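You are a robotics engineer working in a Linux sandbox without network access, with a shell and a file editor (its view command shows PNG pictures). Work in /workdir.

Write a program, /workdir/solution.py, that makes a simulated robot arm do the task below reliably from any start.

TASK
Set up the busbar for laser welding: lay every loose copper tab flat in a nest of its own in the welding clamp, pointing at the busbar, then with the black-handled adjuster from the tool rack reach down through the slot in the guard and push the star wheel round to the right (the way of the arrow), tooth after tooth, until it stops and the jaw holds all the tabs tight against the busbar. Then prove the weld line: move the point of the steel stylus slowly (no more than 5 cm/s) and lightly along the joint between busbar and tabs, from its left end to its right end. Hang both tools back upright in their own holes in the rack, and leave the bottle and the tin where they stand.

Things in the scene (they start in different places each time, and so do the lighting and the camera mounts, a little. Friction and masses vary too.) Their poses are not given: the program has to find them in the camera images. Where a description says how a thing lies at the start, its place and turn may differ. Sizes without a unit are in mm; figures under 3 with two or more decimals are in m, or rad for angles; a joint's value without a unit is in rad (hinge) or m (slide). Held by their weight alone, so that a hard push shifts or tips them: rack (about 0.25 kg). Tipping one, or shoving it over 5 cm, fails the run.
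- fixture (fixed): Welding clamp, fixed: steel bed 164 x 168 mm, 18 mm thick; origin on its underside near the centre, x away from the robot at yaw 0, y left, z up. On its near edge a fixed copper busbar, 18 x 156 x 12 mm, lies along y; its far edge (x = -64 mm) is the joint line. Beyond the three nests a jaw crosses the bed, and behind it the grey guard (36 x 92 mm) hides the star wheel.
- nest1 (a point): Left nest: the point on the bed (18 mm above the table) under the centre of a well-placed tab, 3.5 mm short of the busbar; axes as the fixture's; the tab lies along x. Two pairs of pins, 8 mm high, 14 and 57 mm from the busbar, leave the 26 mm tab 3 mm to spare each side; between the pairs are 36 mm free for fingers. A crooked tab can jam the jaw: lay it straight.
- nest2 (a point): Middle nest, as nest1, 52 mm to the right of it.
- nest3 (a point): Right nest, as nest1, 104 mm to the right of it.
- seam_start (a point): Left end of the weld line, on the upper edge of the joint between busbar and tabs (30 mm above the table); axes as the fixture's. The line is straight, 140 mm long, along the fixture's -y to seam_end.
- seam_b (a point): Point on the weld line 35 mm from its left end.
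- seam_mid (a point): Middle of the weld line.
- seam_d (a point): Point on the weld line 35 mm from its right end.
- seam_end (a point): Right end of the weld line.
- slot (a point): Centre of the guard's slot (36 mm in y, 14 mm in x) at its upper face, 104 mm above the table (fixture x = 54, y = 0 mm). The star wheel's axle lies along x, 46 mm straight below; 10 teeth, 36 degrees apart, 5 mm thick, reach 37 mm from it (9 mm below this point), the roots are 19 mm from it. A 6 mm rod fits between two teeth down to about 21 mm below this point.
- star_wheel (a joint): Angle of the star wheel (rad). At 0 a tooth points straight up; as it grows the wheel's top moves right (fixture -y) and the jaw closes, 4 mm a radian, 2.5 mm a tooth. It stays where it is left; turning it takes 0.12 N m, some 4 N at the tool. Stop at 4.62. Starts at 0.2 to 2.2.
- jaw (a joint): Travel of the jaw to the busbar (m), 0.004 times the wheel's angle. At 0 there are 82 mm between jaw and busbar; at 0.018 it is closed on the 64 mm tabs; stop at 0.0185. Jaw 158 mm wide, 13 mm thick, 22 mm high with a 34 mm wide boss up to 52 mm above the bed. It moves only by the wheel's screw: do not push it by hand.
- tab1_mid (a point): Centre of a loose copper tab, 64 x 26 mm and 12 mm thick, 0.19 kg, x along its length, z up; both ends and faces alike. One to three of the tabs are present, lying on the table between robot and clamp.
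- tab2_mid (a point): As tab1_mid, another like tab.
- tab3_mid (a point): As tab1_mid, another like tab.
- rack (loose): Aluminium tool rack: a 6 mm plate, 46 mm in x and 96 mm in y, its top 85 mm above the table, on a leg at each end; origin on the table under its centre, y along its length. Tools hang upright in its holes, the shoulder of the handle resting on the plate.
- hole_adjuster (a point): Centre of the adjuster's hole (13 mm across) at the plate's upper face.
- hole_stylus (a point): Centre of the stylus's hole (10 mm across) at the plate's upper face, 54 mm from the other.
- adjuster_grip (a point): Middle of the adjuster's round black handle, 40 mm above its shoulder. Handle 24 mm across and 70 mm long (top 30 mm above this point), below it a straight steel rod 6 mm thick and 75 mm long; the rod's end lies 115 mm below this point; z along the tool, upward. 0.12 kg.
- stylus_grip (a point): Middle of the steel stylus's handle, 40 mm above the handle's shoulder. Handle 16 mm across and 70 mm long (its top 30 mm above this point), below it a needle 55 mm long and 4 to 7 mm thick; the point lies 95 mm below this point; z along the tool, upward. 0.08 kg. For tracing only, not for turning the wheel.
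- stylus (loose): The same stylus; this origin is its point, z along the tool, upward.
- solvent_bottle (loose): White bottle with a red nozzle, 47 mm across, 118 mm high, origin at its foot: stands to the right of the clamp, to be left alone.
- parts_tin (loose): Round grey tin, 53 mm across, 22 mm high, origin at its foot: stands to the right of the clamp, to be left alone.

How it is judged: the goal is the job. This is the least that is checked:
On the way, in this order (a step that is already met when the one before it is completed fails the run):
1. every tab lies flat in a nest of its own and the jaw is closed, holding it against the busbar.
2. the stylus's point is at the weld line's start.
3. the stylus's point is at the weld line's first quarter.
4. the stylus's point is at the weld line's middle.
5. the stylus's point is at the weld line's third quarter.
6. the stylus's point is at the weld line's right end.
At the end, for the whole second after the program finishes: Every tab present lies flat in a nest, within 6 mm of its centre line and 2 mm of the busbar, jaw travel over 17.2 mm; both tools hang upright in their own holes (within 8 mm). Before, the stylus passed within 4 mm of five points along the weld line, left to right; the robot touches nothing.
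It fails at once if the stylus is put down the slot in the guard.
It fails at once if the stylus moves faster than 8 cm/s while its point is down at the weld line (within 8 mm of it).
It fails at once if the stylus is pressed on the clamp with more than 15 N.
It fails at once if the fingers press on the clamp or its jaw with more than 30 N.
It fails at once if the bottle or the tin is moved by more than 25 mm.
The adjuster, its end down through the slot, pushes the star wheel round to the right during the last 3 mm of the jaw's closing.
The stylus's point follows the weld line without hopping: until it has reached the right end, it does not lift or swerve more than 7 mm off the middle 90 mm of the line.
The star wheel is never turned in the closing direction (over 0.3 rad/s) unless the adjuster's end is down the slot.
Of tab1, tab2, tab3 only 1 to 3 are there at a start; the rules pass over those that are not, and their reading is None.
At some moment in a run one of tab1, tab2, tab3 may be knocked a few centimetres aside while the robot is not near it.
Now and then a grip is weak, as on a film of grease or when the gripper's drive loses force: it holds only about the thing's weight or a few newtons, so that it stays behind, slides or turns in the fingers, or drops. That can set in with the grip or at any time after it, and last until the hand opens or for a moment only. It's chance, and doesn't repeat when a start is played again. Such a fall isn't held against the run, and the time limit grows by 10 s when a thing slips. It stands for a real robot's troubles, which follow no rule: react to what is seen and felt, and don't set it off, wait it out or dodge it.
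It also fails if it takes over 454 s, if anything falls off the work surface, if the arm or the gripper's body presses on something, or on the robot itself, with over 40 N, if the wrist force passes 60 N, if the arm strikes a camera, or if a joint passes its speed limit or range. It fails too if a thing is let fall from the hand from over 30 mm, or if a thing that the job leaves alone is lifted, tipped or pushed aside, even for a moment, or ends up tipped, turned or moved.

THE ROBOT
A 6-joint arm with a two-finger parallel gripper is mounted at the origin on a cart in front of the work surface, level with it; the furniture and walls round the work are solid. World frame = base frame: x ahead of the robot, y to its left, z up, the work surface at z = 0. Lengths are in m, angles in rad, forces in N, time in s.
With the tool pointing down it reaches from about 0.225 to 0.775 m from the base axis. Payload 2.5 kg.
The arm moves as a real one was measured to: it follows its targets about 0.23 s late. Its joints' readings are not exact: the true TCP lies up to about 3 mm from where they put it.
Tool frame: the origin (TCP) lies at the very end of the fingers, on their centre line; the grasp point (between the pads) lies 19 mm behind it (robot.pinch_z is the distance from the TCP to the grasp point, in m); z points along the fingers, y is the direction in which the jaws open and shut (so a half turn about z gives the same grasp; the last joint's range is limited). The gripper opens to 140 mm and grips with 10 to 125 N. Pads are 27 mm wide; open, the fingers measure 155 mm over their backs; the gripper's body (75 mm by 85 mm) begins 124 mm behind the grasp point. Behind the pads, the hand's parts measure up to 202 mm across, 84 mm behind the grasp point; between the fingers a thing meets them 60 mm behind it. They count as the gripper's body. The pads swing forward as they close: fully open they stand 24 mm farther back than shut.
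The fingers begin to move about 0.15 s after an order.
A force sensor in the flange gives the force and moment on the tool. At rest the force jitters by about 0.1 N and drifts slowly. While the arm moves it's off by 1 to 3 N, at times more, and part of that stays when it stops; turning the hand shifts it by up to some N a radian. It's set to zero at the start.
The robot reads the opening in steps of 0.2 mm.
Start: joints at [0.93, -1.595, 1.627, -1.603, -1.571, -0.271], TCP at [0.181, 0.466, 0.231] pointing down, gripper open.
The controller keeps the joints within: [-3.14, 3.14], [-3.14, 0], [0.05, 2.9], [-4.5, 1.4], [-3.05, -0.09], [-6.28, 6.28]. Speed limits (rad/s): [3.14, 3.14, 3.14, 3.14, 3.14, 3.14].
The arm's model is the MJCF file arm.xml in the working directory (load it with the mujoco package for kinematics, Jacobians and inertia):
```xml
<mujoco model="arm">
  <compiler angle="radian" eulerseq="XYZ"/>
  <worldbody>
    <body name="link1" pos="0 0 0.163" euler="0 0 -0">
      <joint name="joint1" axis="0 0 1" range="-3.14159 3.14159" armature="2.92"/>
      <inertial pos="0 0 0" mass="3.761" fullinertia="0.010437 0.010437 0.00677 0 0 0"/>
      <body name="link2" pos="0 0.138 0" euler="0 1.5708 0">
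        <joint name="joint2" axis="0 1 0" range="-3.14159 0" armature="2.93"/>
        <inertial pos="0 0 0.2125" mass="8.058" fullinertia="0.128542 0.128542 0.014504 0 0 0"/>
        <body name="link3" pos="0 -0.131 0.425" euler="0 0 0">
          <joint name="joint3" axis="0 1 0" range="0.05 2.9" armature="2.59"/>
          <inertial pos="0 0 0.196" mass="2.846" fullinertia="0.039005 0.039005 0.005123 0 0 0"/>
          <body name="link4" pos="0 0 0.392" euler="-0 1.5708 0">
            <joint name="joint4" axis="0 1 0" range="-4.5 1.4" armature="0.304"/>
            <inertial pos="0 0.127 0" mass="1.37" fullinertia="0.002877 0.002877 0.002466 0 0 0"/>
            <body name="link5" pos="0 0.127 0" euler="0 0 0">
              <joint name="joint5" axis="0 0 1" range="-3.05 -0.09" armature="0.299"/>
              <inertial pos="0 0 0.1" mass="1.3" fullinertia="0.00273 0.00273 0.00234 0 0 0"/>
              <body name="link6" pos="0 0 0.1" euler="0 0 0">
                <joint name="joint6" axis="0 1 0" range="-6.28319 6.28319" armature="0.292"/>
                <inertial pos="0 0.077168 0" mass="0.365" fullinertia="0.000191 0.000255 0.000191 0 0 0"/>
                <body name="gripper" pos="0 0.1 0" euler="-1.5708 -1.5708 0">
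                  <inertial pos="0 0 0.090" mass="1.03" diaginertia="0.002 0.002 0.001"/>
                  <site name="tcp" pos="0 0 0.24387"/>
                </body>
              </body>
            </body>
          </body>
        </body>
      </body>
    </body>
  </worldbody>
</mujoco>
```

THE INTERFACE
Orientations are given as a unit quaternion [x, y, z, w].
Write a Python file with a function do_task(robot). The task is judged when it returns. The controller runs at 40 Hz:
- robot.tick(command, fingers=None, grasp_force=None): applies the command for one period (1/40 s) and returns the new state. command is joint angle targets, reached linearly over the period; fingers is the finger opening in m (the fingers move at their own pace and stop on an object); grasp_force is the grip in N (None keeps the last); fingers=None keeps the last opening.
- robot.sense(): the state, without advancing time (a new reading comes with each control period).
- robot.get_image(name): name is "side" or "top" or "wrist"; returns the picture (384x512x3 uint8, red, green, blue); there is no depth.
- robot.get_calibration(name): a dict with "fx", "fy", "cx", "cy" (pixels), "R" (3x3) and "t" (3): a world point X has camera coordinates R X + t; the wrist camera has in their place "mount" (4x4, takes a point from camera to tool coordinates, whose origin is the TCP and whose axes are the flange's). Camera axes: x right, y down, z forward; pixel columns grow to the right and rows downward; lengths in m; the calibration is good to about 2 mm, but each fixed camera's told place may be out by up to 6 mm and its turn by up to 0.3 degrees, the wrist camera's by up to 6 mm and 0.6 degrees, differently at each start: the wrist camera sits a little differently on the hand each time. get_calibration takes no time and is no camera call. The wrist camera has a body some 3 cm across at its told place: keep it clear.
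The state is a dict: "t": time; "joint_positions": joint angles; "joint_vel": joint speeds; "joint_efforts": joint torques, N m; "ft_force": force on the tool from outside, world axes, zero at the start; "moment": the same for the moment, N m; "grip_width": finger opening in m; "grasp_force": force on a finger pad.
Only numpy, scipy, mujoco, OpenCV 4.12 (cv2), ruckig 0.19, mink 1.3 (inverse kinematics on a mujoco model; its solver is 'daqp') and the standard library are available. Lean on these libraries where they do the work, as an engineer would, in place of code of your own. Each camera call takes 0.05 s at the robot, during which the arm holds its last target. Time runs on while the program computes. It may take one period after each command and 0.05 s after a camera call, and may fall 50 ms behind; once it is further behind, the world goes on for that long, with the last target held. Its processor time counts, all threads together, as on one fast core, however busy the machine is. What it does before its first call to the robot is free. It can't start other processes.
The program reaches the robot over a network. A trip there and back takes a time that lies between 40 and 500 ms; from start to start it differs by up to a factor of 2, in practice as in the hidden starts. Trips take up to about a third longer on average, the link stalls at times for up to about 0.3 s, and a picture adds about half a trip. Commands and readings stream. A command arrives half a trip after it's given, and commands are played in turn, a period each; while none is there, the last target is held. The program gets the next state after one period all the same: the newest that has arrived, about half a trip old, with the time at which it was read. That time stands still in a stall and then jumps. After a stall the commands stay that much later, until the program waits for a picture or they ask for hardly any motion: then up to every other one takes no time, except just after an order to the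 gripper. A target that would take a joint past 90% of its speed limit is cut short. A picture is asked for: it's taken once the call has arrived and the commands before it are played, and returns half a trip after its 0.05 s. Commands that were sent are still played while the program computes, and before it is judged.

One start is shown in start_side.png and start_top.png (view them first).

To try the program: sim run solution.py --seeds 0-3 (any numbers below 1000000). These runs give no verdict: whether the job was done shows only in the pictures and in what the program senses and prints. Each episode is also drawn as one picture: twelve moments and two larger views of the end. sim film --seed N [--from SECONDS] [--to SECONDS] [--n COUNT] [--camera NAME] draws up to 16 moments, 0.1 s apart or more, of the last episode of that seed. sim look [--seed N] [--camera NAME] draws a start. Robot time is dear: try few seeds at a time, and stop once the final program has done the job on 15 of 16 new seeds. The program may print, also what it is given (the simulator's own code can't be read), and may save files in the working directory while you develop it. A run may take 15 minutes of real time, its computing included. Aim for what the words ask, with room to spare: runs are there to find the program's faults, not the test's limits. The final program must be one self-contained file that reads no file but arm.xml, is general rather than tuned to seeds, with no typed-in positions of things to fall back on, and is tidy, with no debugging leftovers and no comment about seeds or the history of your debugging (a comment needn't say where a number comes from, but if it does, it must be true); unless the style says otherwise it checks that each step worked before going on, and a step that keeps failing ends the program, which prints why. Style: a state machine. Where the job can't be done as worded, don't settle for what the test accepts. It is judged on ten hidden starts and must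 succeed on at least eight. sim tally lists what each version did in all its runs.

```bash
cd /workdir; ls -la; sim --help; nproc; python3 -V
```

View /workdir/start_side.png

View /workdir/start_top.png

```text
total 624
drwxr-xr-x  3 agent agent   4096 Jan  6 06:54 .
drwxr-xr-x 23 root  root    4096 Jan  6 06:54 ..
-rw-r--r--  1 agent agent   1910 Jan  1  1970 arm.xml
drwxr-xr-x  2 agent agent   4096 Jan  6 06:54 pics
-rw-r--r--  1 agent agent 307803 Jan  1  1970 start_side.png
-rw-r--r--  1 agent agent 309922 Jan  1  1970 start_top.png
usage: sim [-h] {run,look,film,tally} ...

positional arguments:
  {run,look,film,tally}

options:
  -h, --help            show this help message and exit
4
Python 3.13.15
```

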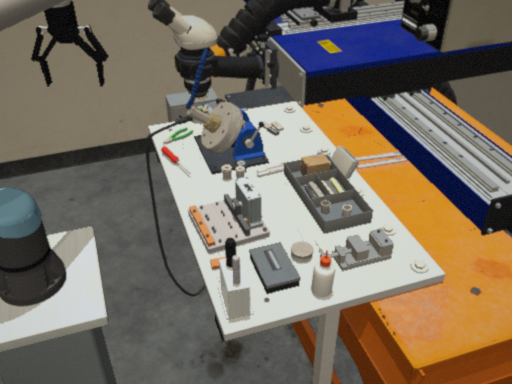

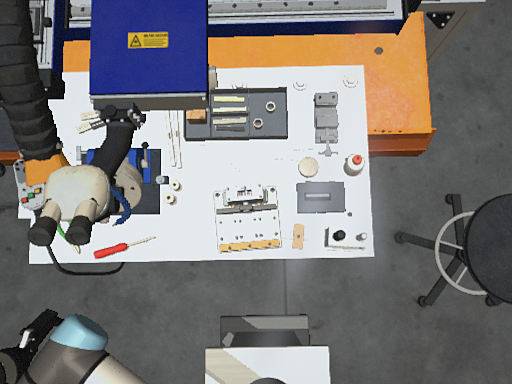

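```bash
cd /workdir; for c in run look film tally; do sim $c --help; done; ls pics; cat arm.xml | head -5; for s in 0 1 2 3; do sim look --seed $s; done; ls pics
```

```text
usage: sim run [-h] [--seeds SEEDS] [--film] program

positional arguments:
  program

options:
  -h, --help     show this help message and exit
  --seeds SEEDS
  --film
usage: sim look [-h] [--seed SEED] [--camera CAMERA]

options:
  -h, --help       show this help message and exit
  --seed SEED
  --camera CAMERA
usage: sim film [-h] [--seed SEED] [--from START] [--to STOP] [--n N]
                [--camera CAMERA]

options:
  -h, --help       show this help message and exit
  --seed SEED
  --from START
  --to STOP
  --n N
  --camera CAMERA
usage: sim tally [-h] [program]

positional arguments:
  program

options:
  -h, --help  show this help message and exit
<mujoco model="arm">
  <compiler angle="radian" eulerseq="XYZ"/>
  <worldbody>
    <body name="link1" pos="0 0 0.163" euler="0 0 -0">
      <joint name="joint1" axis="0 0 1" range="-3.14159 3.14159" armature="2.92"/>
picture: /workdir/pics/look_1.png
picture: /workdir/pics/look_2.png
picture: /workdir/pics/look_3.png
picture: /workdir/pics/look_4.png
look_1.png
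look_2.png
look_3.png
look_4.png
```

View /workdir/pics/look_1.png

View /workdir/pics/look_2.png

View /workdir/pics/look_3.png

View /workdir/pics/look_4.png

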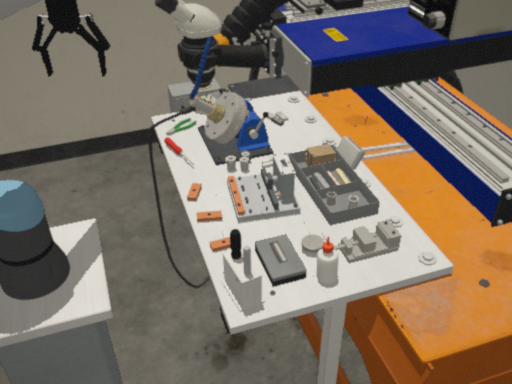

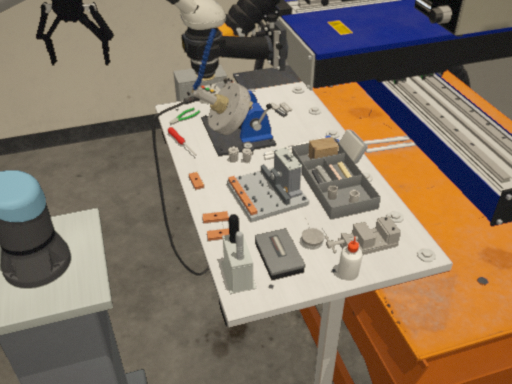

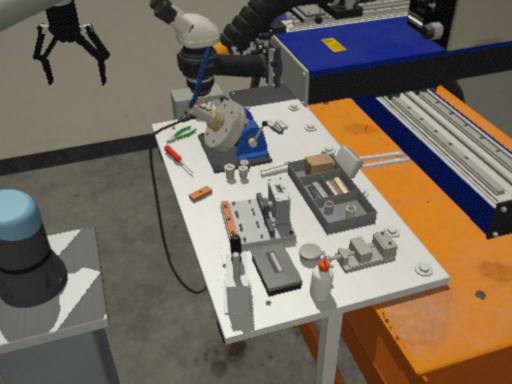

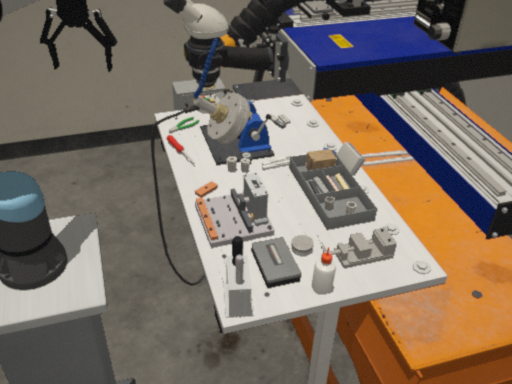

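```bash
cd /workdir; mkdir -p dev data; cat > dev/p0.py <<'E'
import numpy as np, cv2, pickle, time
def do_task(robot):
    np.set_printoptions(precision=4,suppress=True)
    for n in ("side","top","wrist"):
        print(n, robot.get_calibration(n))
    s=robot.sense(); print(s)
    print([a for a in dir(robot) if not a.startswith('_')], robot.pinch_z)
    for n in ("side","top","wrist"):
        im=robot.get_image(n); print(robot.sense()['t'])
        cv2.imwrite(f"/workdir/data/p0_{n}.png",im[...,::-1])
    q=np.array(s['joint_positions'])
    for i in range(10):
        s=robot.tick(q); print(s['t'],s['joint_positions'],s['ft_force'])
E
sim run dev/p0.py --seeds 0; for s in 0 1 2 3 4 5 6 7 8 9 10 11; do sim look --seed $s --camera top; done
```

```text
seed 0: ran (3.58 s)
  peaks (forces smoothed over 0.04 s; joint_speed as a share of its limit): {'wrist_N': 0.03, 'joint_speed': 0.0}
  printed:
    side {'fx': 546.0071252562882, 'fy': 546.0071252562882, 'cx': 252.19140027767182, 'cy': 191.2232683528721, 'R': array([[ 0.9482, -0.3172, -0.0193],
           [-0.208 , -0.5735, -0.7923],
           [ 0.2403,  0.7553, -0.6098]]), 't': array([-0.49  ,  0.1894,  1.2414])}
    top {'fx': 528.9712743184944, 'fy': 528.9712743184944, 'cx': 251.7395270900633, 'cy': 189.11615850612597, 'R': array([[ 0.0026, -1.    ,  0.0021],
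           [-0.9888, -0.0029, -0.1494],
           [ 0.1494, -0.0017, -0.9888]]), 't': array([0.0283, 0.5479, 1.3321])}
    wrist {'fx': 307.4105327373582, 'fy': 307.4105327373582, 'cx': 254.86942432520874, 'cy': 197.4707744872028, 'mount': array([[ 0.0005, -0.977 , -0.2134,  0.0704],
           [ 1.    ,  0.0007, -0.0009, -0.0052],
           [ 0.001 , -0.2134,  0.977 , -0.2246],
           [ 0.    ,  0.    ,  0.    ,  1.    ]])}
    {'t': 0.0, 'joint_positions': array([ 0.9297, -1.5945,  1.6272, -1.6035, -1.5708, -0.2713]), 'joint_vel': array([ 0.0005, -0.0004, -0.0009, -0.0007, -0.0011, -0.    ]), 'joint_efforts': array([  0.0275, -22.4855, -23.7013,  -2.6727,  -0.0139,   0.0138]), 'ft_force': array([0., 0., 0.]), 'moment': array([-0.    , -0.0004,  0.0003]), 'grasp_force': 0.0, 'grip_width': 0.14005599999999999}
    ['MotionError', 'get_calibration', 'get_image', 'pinch_z', 'sense', 'tick'] 0.0188
    0.4083
    1.0
    1.6667
    1.6917 [ 0.9297 -1.5945  1.6272 -1.6035 -1.5708 -0.2713] [ 0.0745 -0.006  -0.225 ]
    1.7167 [ 0.9297 -1.5945  1.6272 -1.6035 -1.5708 -0.2713] [0.2396 0.1425 0.0817]
    1.7417 [ 0.9297 -1.5945  1.6272 -1.6035 -1.5708 -0.2713] [-0.0254  0.0094  0.252 ]
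    1.7667 [ 0.9297 -1.5945  1.6272 -1.6035 -1.5708 -0.2713] [ 0.1089 -0.1709 -0.0744]
    1.8 [ 0.9297 -1.5945  1.6272 -1.6035 -1.5708 -0.2713] [ 0.1713 -0.0161  0.0176]
    1.825 [ 0.9297 -1.5945  1.6272 -1.6035 -1.5708 -0.2713] [ 0.1087 -0.032   0.1845]
    1.85 [ 0.9297 -1.5945  1.6272 -1.6035 -1.5708 -0.2713] [ 0.2449  0.3804 -0.0712]
    1.875 [ 0.9297 -1.5945  1.6272 -1.6035 -1.5708 -0.2713] [-0.1618  0.0555  0.0875]
    1.9 [ 0.9297 -1.5945  1.6272 -1.6035 -1.5708 -0.2713] [ 0.1758  0.2254 -0.0121]
    1.9 [ 0.9297 -1.5945  1.6272 -1.6035 -1.5708 -0.2713] [ 0.1758  0.2254 -0.0121]
seed 0 drawn, picture: /workdir/pics/film_1_0.png
1 run
picture: /workdir/pics/look_5.png
picture: /workdir/pics/look_6.png
picture: /workdir/pics/look_7.png
picture: /workdir/pics/look_8.png
picture: /workdir/pics/look_9.png
picture: /workdir/pics/look_10.png
picture: /workdir/pics/look_11.png
picture: /workdir/pics/look_12.png
picture: /workdir/pics/look_13.png
picture: /workdir/pics/look_14.png
picture: /workdir/pics/look_15.png
picture: /workdir/pics/look_16.png
```

```bash
cd /workdir; python3 -c "
import cv2,numpy as np
ims=[cv2.imread(f'pics/look_{i}.png') for i in range(5,17)]
print(ims[0].shape)
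c=[cv2.resize(i[110:300,130:400],None,fx=2,fy=2,interpolation=cv2.INTER_CUBIC) for i in ims]
cv2.imwrite('data/m.png',np.vstack([np.hstack(c[k*3:k*3+3]) for k in range(4)]))
"
```

View /workdir/data/m.png

View /workdir/data/p0_wrist.png

```text
(384, 512, 3)
```

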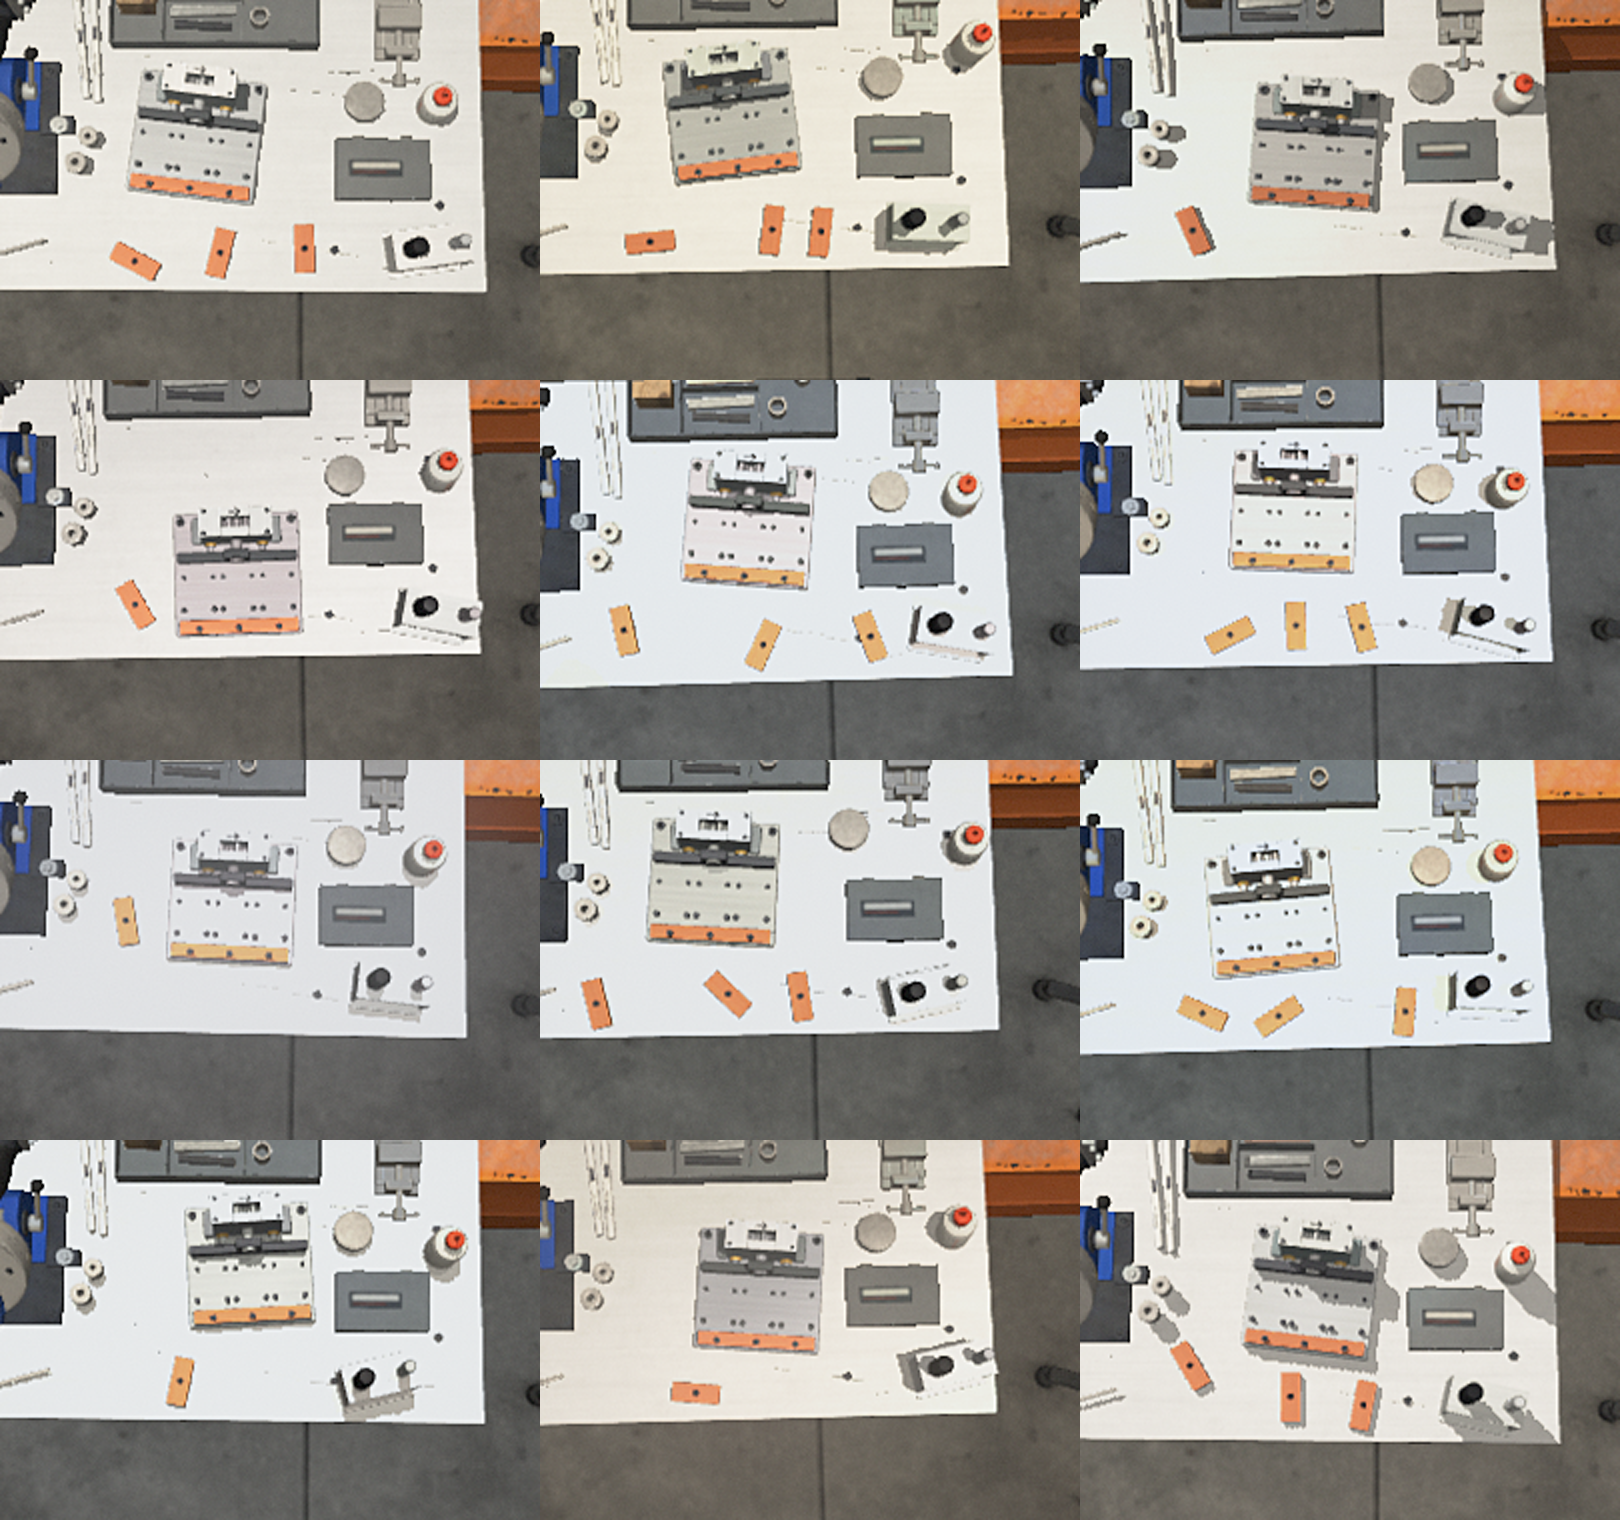

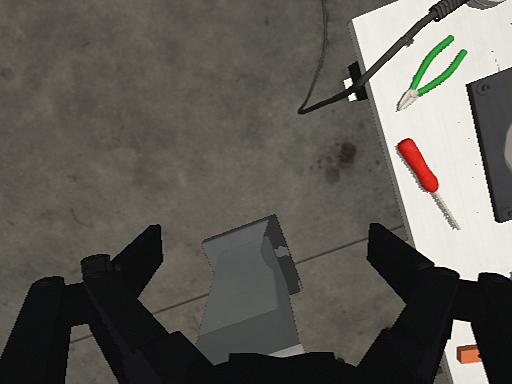

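```bash
cd /workdir; cat > dev/base.py <<'E'
import numpy as np, cv2, pickle, time, mujoco
from scipy.spatial.transform import Rotation as Rot
np.set_printoptions(precision=4,suppress=True,linewidth=160)
M=mujoco.MjModel.from_xml_path('/workdir/arm.xml'); D=mujoco.MjData(M)
def fk(q):
    D.qpos[:]=q; mujoco.mj_kinematics(M,D); T=np.eye(4); T[:3,:3]=D.site_xmat[0].reshape(3,3); T[:3,3]=D.site_xpos[0]; return T
def ik(T,q):
    q=q.copy()
    for i in range(30):
        C=fk(q); mujoco.mj_comPos(M,D); e=np.r_[T[:3,3]-C[:3,3],Rot.from_matrix(T[:3,:3]@C[:3,:3].T).as_rotvec()]
        if np.abs(e).max()<1e-6: break
        J=np.zeros((6,6)); mujoco.mj_jacSite(M,D,J[:3],J[3:],0); q+=np.linalg.solve(J,e)
    return q
def pose(p):
    c,s=np.cos(p[3]),np.sin(p[3]); T=np.eye(4); T[:3,:3]=[[c,s,0],[s,-c,0],[0,0,-1]]; T[:3,3]=p[:3]; return T
class A:
    def __init__(s,r):
        s.r=r; s.q=np.array(r.sense()['joint_positions']); T=fk(s.q); s.p=np.r_[T[:3,3],np.arctan2(T[1,0],T[0,0])]; s.log=[]; s.shots=[]
        s.cal={n:r.get_calibration(n) for n in ('top','side','wrist')}
    def tick(s,**k):
        s.s=s.r.tick(s.q,**k); s.log.append((s.p.copy(),s.q.copy(),s.s))
    def move(s,p,v=0.25):
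        p=np.array(p,float); p0=s.p.copy(); T=max(0.5,1.6*np.linalg.norm((p-p0)[:3])/v,1.6*abs(p[3]-p0[3])/1.5); n=int(T*40)
        for i in range(1,n+1):
            u=i/n; u=u**3*(10-15*u+6*u*u); s.p=p0+(p-p0)*u; s.q=ik(pose(s.p),s.q); s.tick()
    def wait(s,t,**k):
        for i in range(int(t*40)): s.tick(**k)
    def shot(s,n='wrist'):
        im=s.r.get_image(n); s.tick(); s.shots.append(dict(n=n,im=im,q=np.array(s.s['joint_positions']),p=s.p.copy(),s=s.s)); return im
    def save(s,tag):
        key=int(s.cal['top']['fx']*1000)
        pickle.dump(dict(cal=s.cal,shots=s.shots,log=s.log),open(f'/workdir/data/{tag}_{key}.pkl','wb')); print(key)
E
cat dev/base.py > dev/p1.py; cat >> dev/p1.py <<'E'
def do_task(robot):
    a=A(robot); print(a.p)
    a.shot('top'); a.shot('side'); a.shot()
    pi=np.pi
    a.move([0.33,0.2,0.23,pi*0.75])
    for p in ([0.50,0.05,0.20,pi],[0.55,0.04,0.13,pi],[0.50,0.0,0.13,pi/2],[0.47,0.04,0.13,0],[0.42,0.12,0.12,pi/2],[0.44,0.1,0.12,pi],[0.44,-0.05,0.19,pi],[0.44,-0.2,0.19,pi],[0.41,-0.24,0.19,pi/2],[0.40,-0.2,0.19,0]):
        a.move(p); a.wait(0.6); a.shot()
    for w in (0.1,0.06,0.04,0.0):
        a.wait(1.2,fingers=w); a.shot(); a.shot('side')
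    a.save('p1')
E
sim run dev/p1.py --seeds 0,4; ls data
```

```text
seed 0: ran (42.16 s, 0.07 s of it while the program computed)
  peaks (forces smoothed over 0.04 s; joint_speed as a share of its limit): {'wrist_N': 1.16, 'joint_speed': 0.56}
  printed:
    [0.1807 0.4662 0.2312 1.201 ]
    528971
seed 4: ran (42.18 s)
  peaks (forces smoothed over 0.04 s; joint_speed as a share of its limit): {'wrist_N': 1.33, 'joint_speed': 0.56}
  printed:
    [0.1807 0.4662 0.2312 1.201 ]
    528971
seed 0 drawn, picture: /workdir/pics/film_3_0.png
seed 4 drawn, picture: /workdir/pics/film_3_4.png
2 run
m.png
p0_side.png
p0_top.png
p0_wrist.png
p1_528971.pkl
```

```bash
cd /workdir; sed -i "s/key=int(s.cal\['top'\]\['fx'\]\*1000)/key=int(abs(s.cal['top']['t'][0])*1e6)/" dev/base.py; python3 -c "
import pickle,cv2,numpy as np
d=pickle.load(open('data/p1_528971.pkl','rb'))
print(d['cal'])
S=[s['im'][...,::-1] for s in d['shots'] if s['n']=='wrist'][1:]
print(len(S))
cv2.imwrite('data/m.png',np.vstack([np.hstack(S[k*3:k*3+3]) for k in range(4)]))
cv2.imwrite('data/a.png',cv2.resize(S[1],None,fx=3,fy=3,interpolation=cv2.INTER_CUBIC))
"
```

View /workdir/data/m.png

View /workdir/data/a.png

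View /workdir/pics/film_3_4.png

```text
{'top': {'fx': 528.9712743184944, 'fy': 528.9712743184944, 'cx': 251.7395270900633, 'cy': 189.11615850612597, 'R': array([[-0.03266535, -0.99945809,  0.00406255],
       [-0.98795294,  0.03167361, -0.15147863],
       [ 0.15126787, -0.00896171, -0.98845218]]), 't': array([0.02528865, 0.5504556 , 1.32308265])}, 'side': {'fx': 546.0071252562882, 'fy': 546.0071252562882, 'cx': 252.19140027767182, 'cy': 191.2232683528721, 'R': array([[ 0.95327647, -0.30163904,  0.01666902],
       [-0.17420184, -0.59393762, -0.78542462],
       [ 0.24681509,  0.74582303, -0.61873283]]), 't': array([-0.51275184,  0.17973194,  1.24716492])}, 'wrist': {'fx': 307.4105327373582, 'fy': 307.4105327373582, 'cx': 254.86942432520874, 'cy': 197.4707744872028, 'mount': array([[ 5.23971192e-04, -9.76973301e-01, -2.13360951e-01,
         7.04259948e-02],
       [ 9.99999330e-01,  7.32084038e-04, -8.96395131e-04,
        -5.24491292e-03],
       [ 1.03195226e-03, -2.13360339e-01,  9.76973030e-01,
        -2.24614722e-01],
       [ 0.00000000e+00,  0.00000000e+00,  0.00000000e+00,
         1.00000000e+00]])}}
14
```

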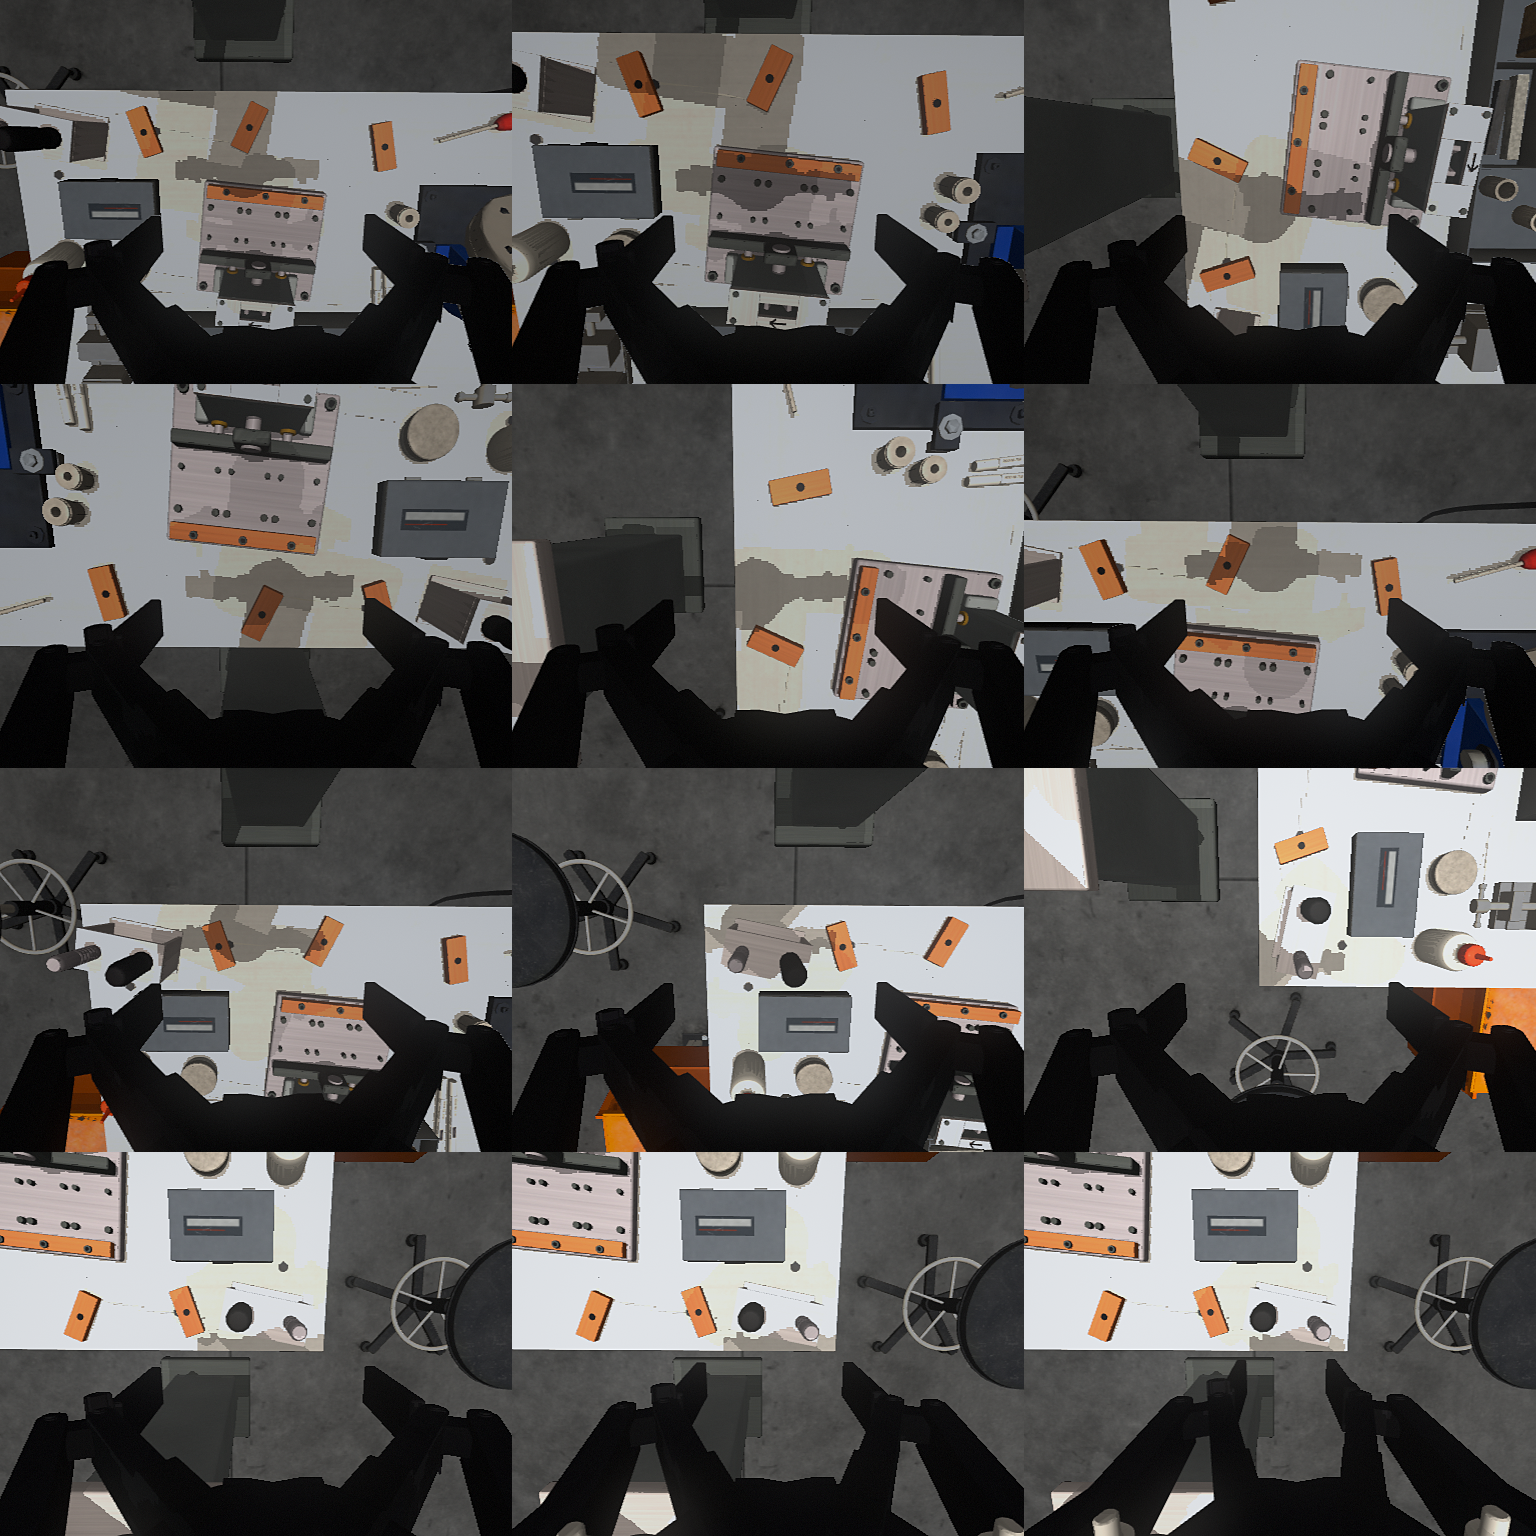

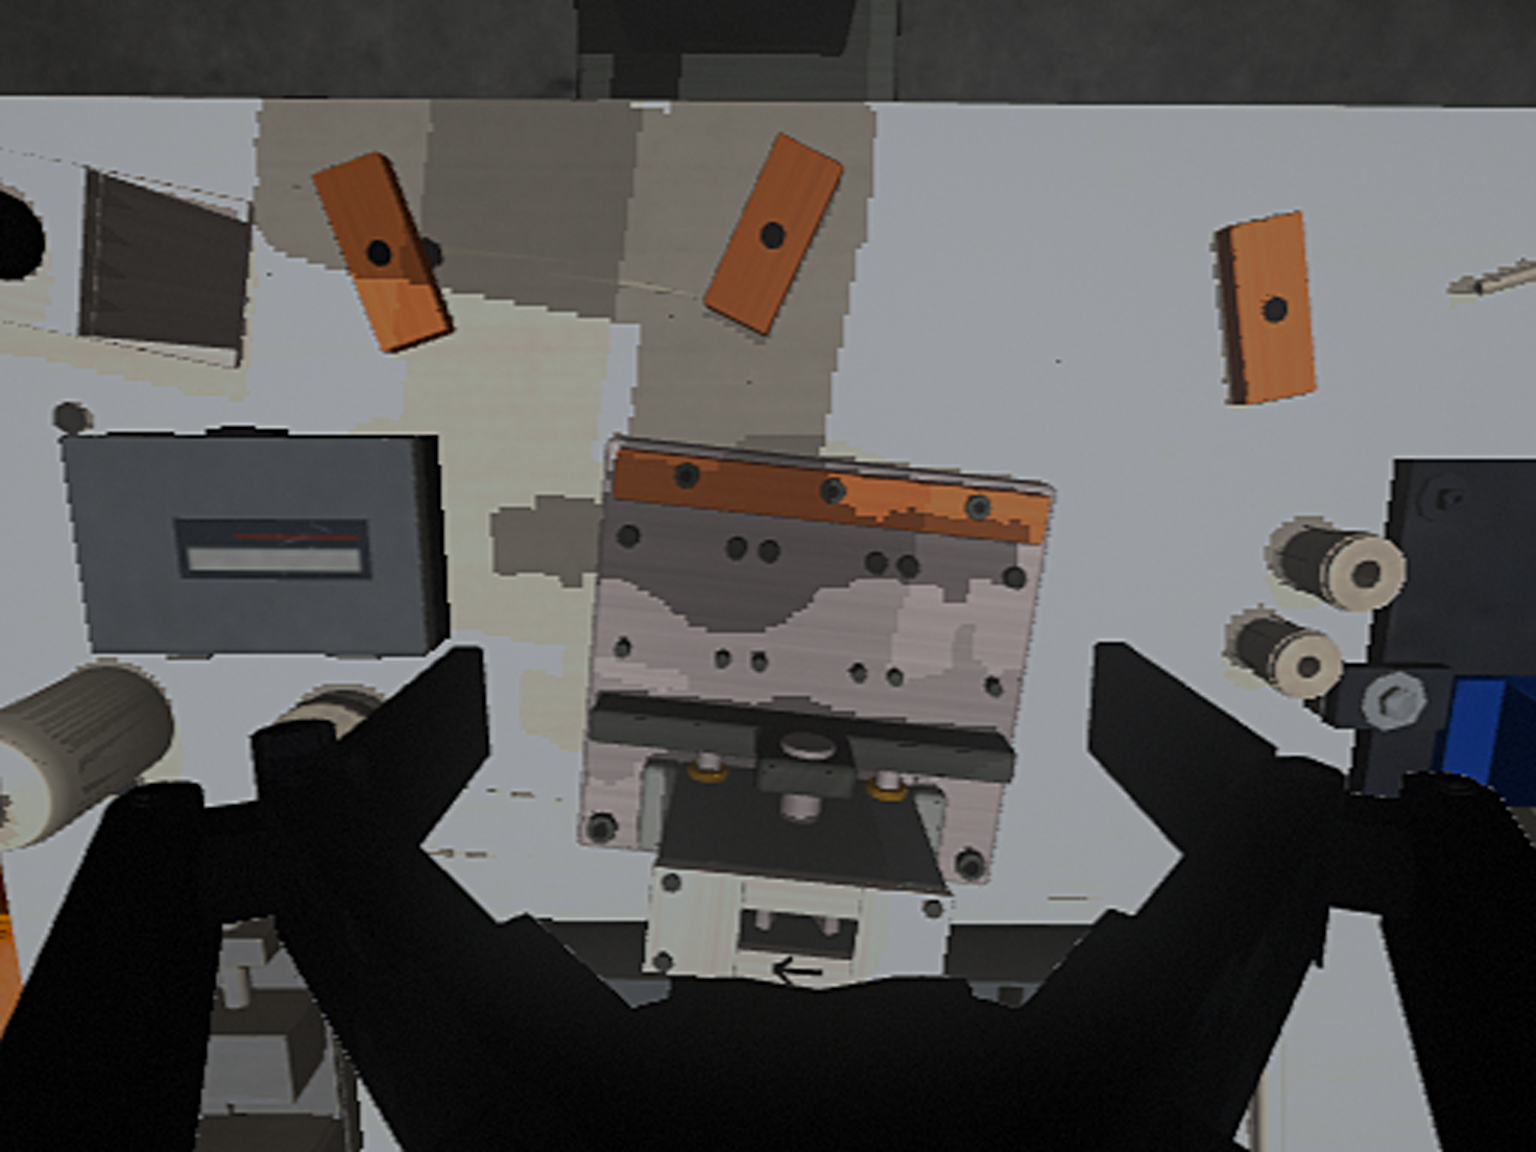

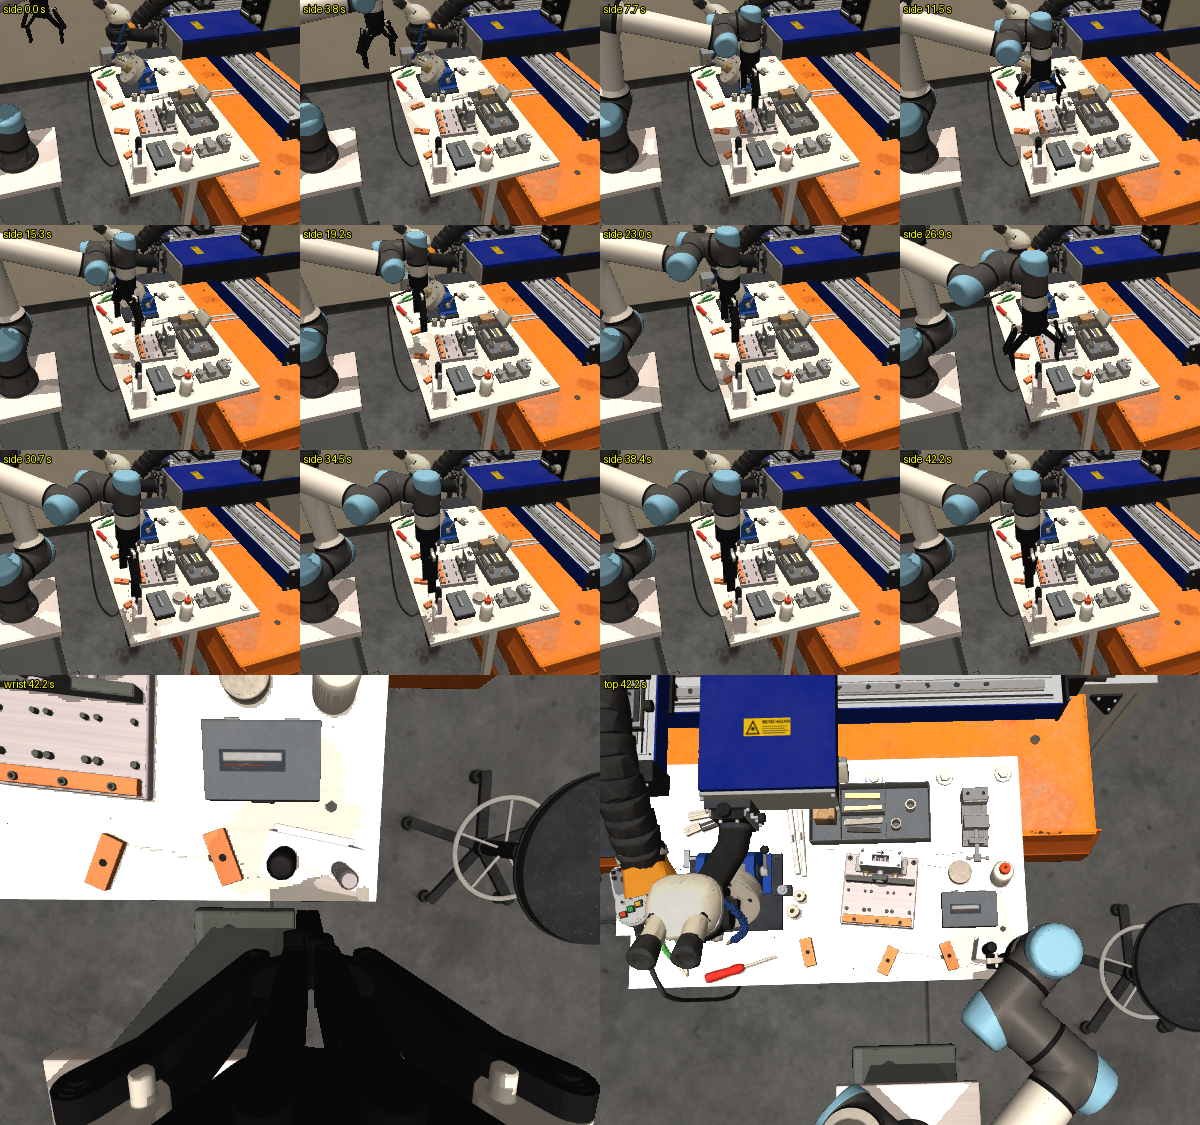

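```bash
cd /workdir; cat > dev/an0.py <<'E'
exec(open('dev/base.py').read())
d=pickle.load(open('data/p1_528971.pkl','rb'))
S=[s for s in d['shots'] if s['n']=='wrist'][1:]
c=d['cal']['wrist']
def bp(s,u,v,z):
    T=fk(s['q'])@c['mount']; r=T[:3,:3]@[(u-c['cx'])/c['fx'],(v-c['cy'])/c['fy'],1]; return T[:3,3]+r*(z-T[2,3])/r[2]
for n,u,v,z in [('sR',686,474,.031),('sM',832,490,.031),('sL',978,507,.031),('slot',797,934,.104),('tabR',378,253,.012),('tabM',772,235,.012),('tabL',1274,309,.012),('p',628,536,.026),('p',736,548,.026),('p',769,551,.026),('p',876,563,.026),('p',1015,577,.026)]:
    print(n,bp(S[1],u/3-1/3,v/3-1/3,z))
print(bp(S[9],240,164,.155),bp(S[9],299,178,.155))
for s in S: print(s['p'],fk(s['q'])[:3,3]-s['p'][:3],s['s']['ft_force'],s['s']['grip_width'])
L=d['log']; 
t=np.array([l[2]['t'] for l in L]); P=np.array([l[0][:3] for l in L]); X=np.array([fk(l[2]['joint_positions'])[:3,3] for l in L]); F=np.array([l[2]['ft_force'] for l in L])
import matplotlib; matplotlib.use('Agg'); import matplotlib.pyplot as plt
f,a=plt.subplots(3,1,figsize=(15,10)); a[0].plot(P);a[0].plot(X,'--'); a[1].plot(F); a[2].plot([l[2]['grip_width'] for l in L]); plt.savefig('data/a.png')
E
python3 dev/an0.py
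```

```text
sR [0.5076 0.0066 0.031 ]
sM [0.5131 0.0577 0.031 ]
sL [0.5191 0.1092 0.031 ]
slot [0.6398 0.0441 0.104 ]
tabR [ 0.4318 -0.1021  0.012 ]
tabM [0.4258 0.0366 0.012 ]
tabL [0.4506 0.2154 0.012 ]
p [ 0.5302 -0.0151  0.026 ]
p [0.5346 0.0238 0.026 ]
p [0.5356 0.0357 0.026 ]
p [0.54   0.0744 0.026 ]
p [0.5452 0.125  0.026 ]
[ 0.4426 -0.1819  0.155 ] [ 0.4308 -0.2321  0.155 ]
[0.5    0.05   0.2    3.1416] [-0.  0.  0.] [ 4.7774  0.115  -0.0603] 0.14005599999999999
[0.55   0.04   0.13   3.1416] [-0. -0.  0.] [ 5.3627  1.3335 -0.4057] 0.14005599999999999
[0.5    0.     0.13   1.5708] [ 0. -0. -0.] [ 1.4026 -0.0344 -0.0008] 0.14005599999999999
[0.47 0.04 0.13 0.  ] [ 0. -0. -0.] [ 0.8298  3.3827 -0.3099] 0.14005599999999999
[0.42   0.12   0.12   1.5708] [ 0.  0. -0.] [ 1.4338 -0.6578  0.2903] 0.14005599999999999
[0.44   0.1    0.12   3.1416] [0. 0. 0.] [4.6018 1.0496 0.1928] 0.14005599999999999
[ 0.44   -0.05    0.19    3.1416] [ 0.  0. -0.] [5.1304 0.9825 0.4203] 0.14005599999999999
[ 0.44   -0.2     0.19    3.1416] [-0.  0. -0.] [4.7083 0.5527 0.2648] 0.14005599999999999
[ 0.41   -0.24    0.19    1.5708] [0. 0. 0.] [1.1825 0.4149 0.5232] 0.14005599999999999
[ 0.4  -0.2   0.19  0.  ] [ 0. -0. -0.] [ 0.5891  2.9133 -0.2814] 0.14005599999999999
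[ 0.4  -0.2   0.19  0.  ] [-0.  0. -0.] [ 0.4845  3.0836 -0.3696] 0.10004
[ 0.4  -0.2   0.19  0.  ] [ 0. -0.  0.] [ 0.4683  3.0624 -0.3922] 0.060024
[ 0.4  -0.2   0.19  0.  ] [-0.  0.  0.] [ 0.4445  3.1591 -0.4553] 0.040015999999999996
[ 0.4  -0.2   0.19  0.  ] [ 0.  0. -0.] [ 0.5815  3.2568 -0.6146] 0.0
Traceback (most recent call last):
  File "/workdir/dev/an0.py", line 13, in <module>
    import matplotlib; matplotlib.use('Agg'); import matplotlib.pyplot as plt
    ^^^^^^^^^^^^^^^^^
ModuleNotFoundError: No module named 'matplotlib'
```

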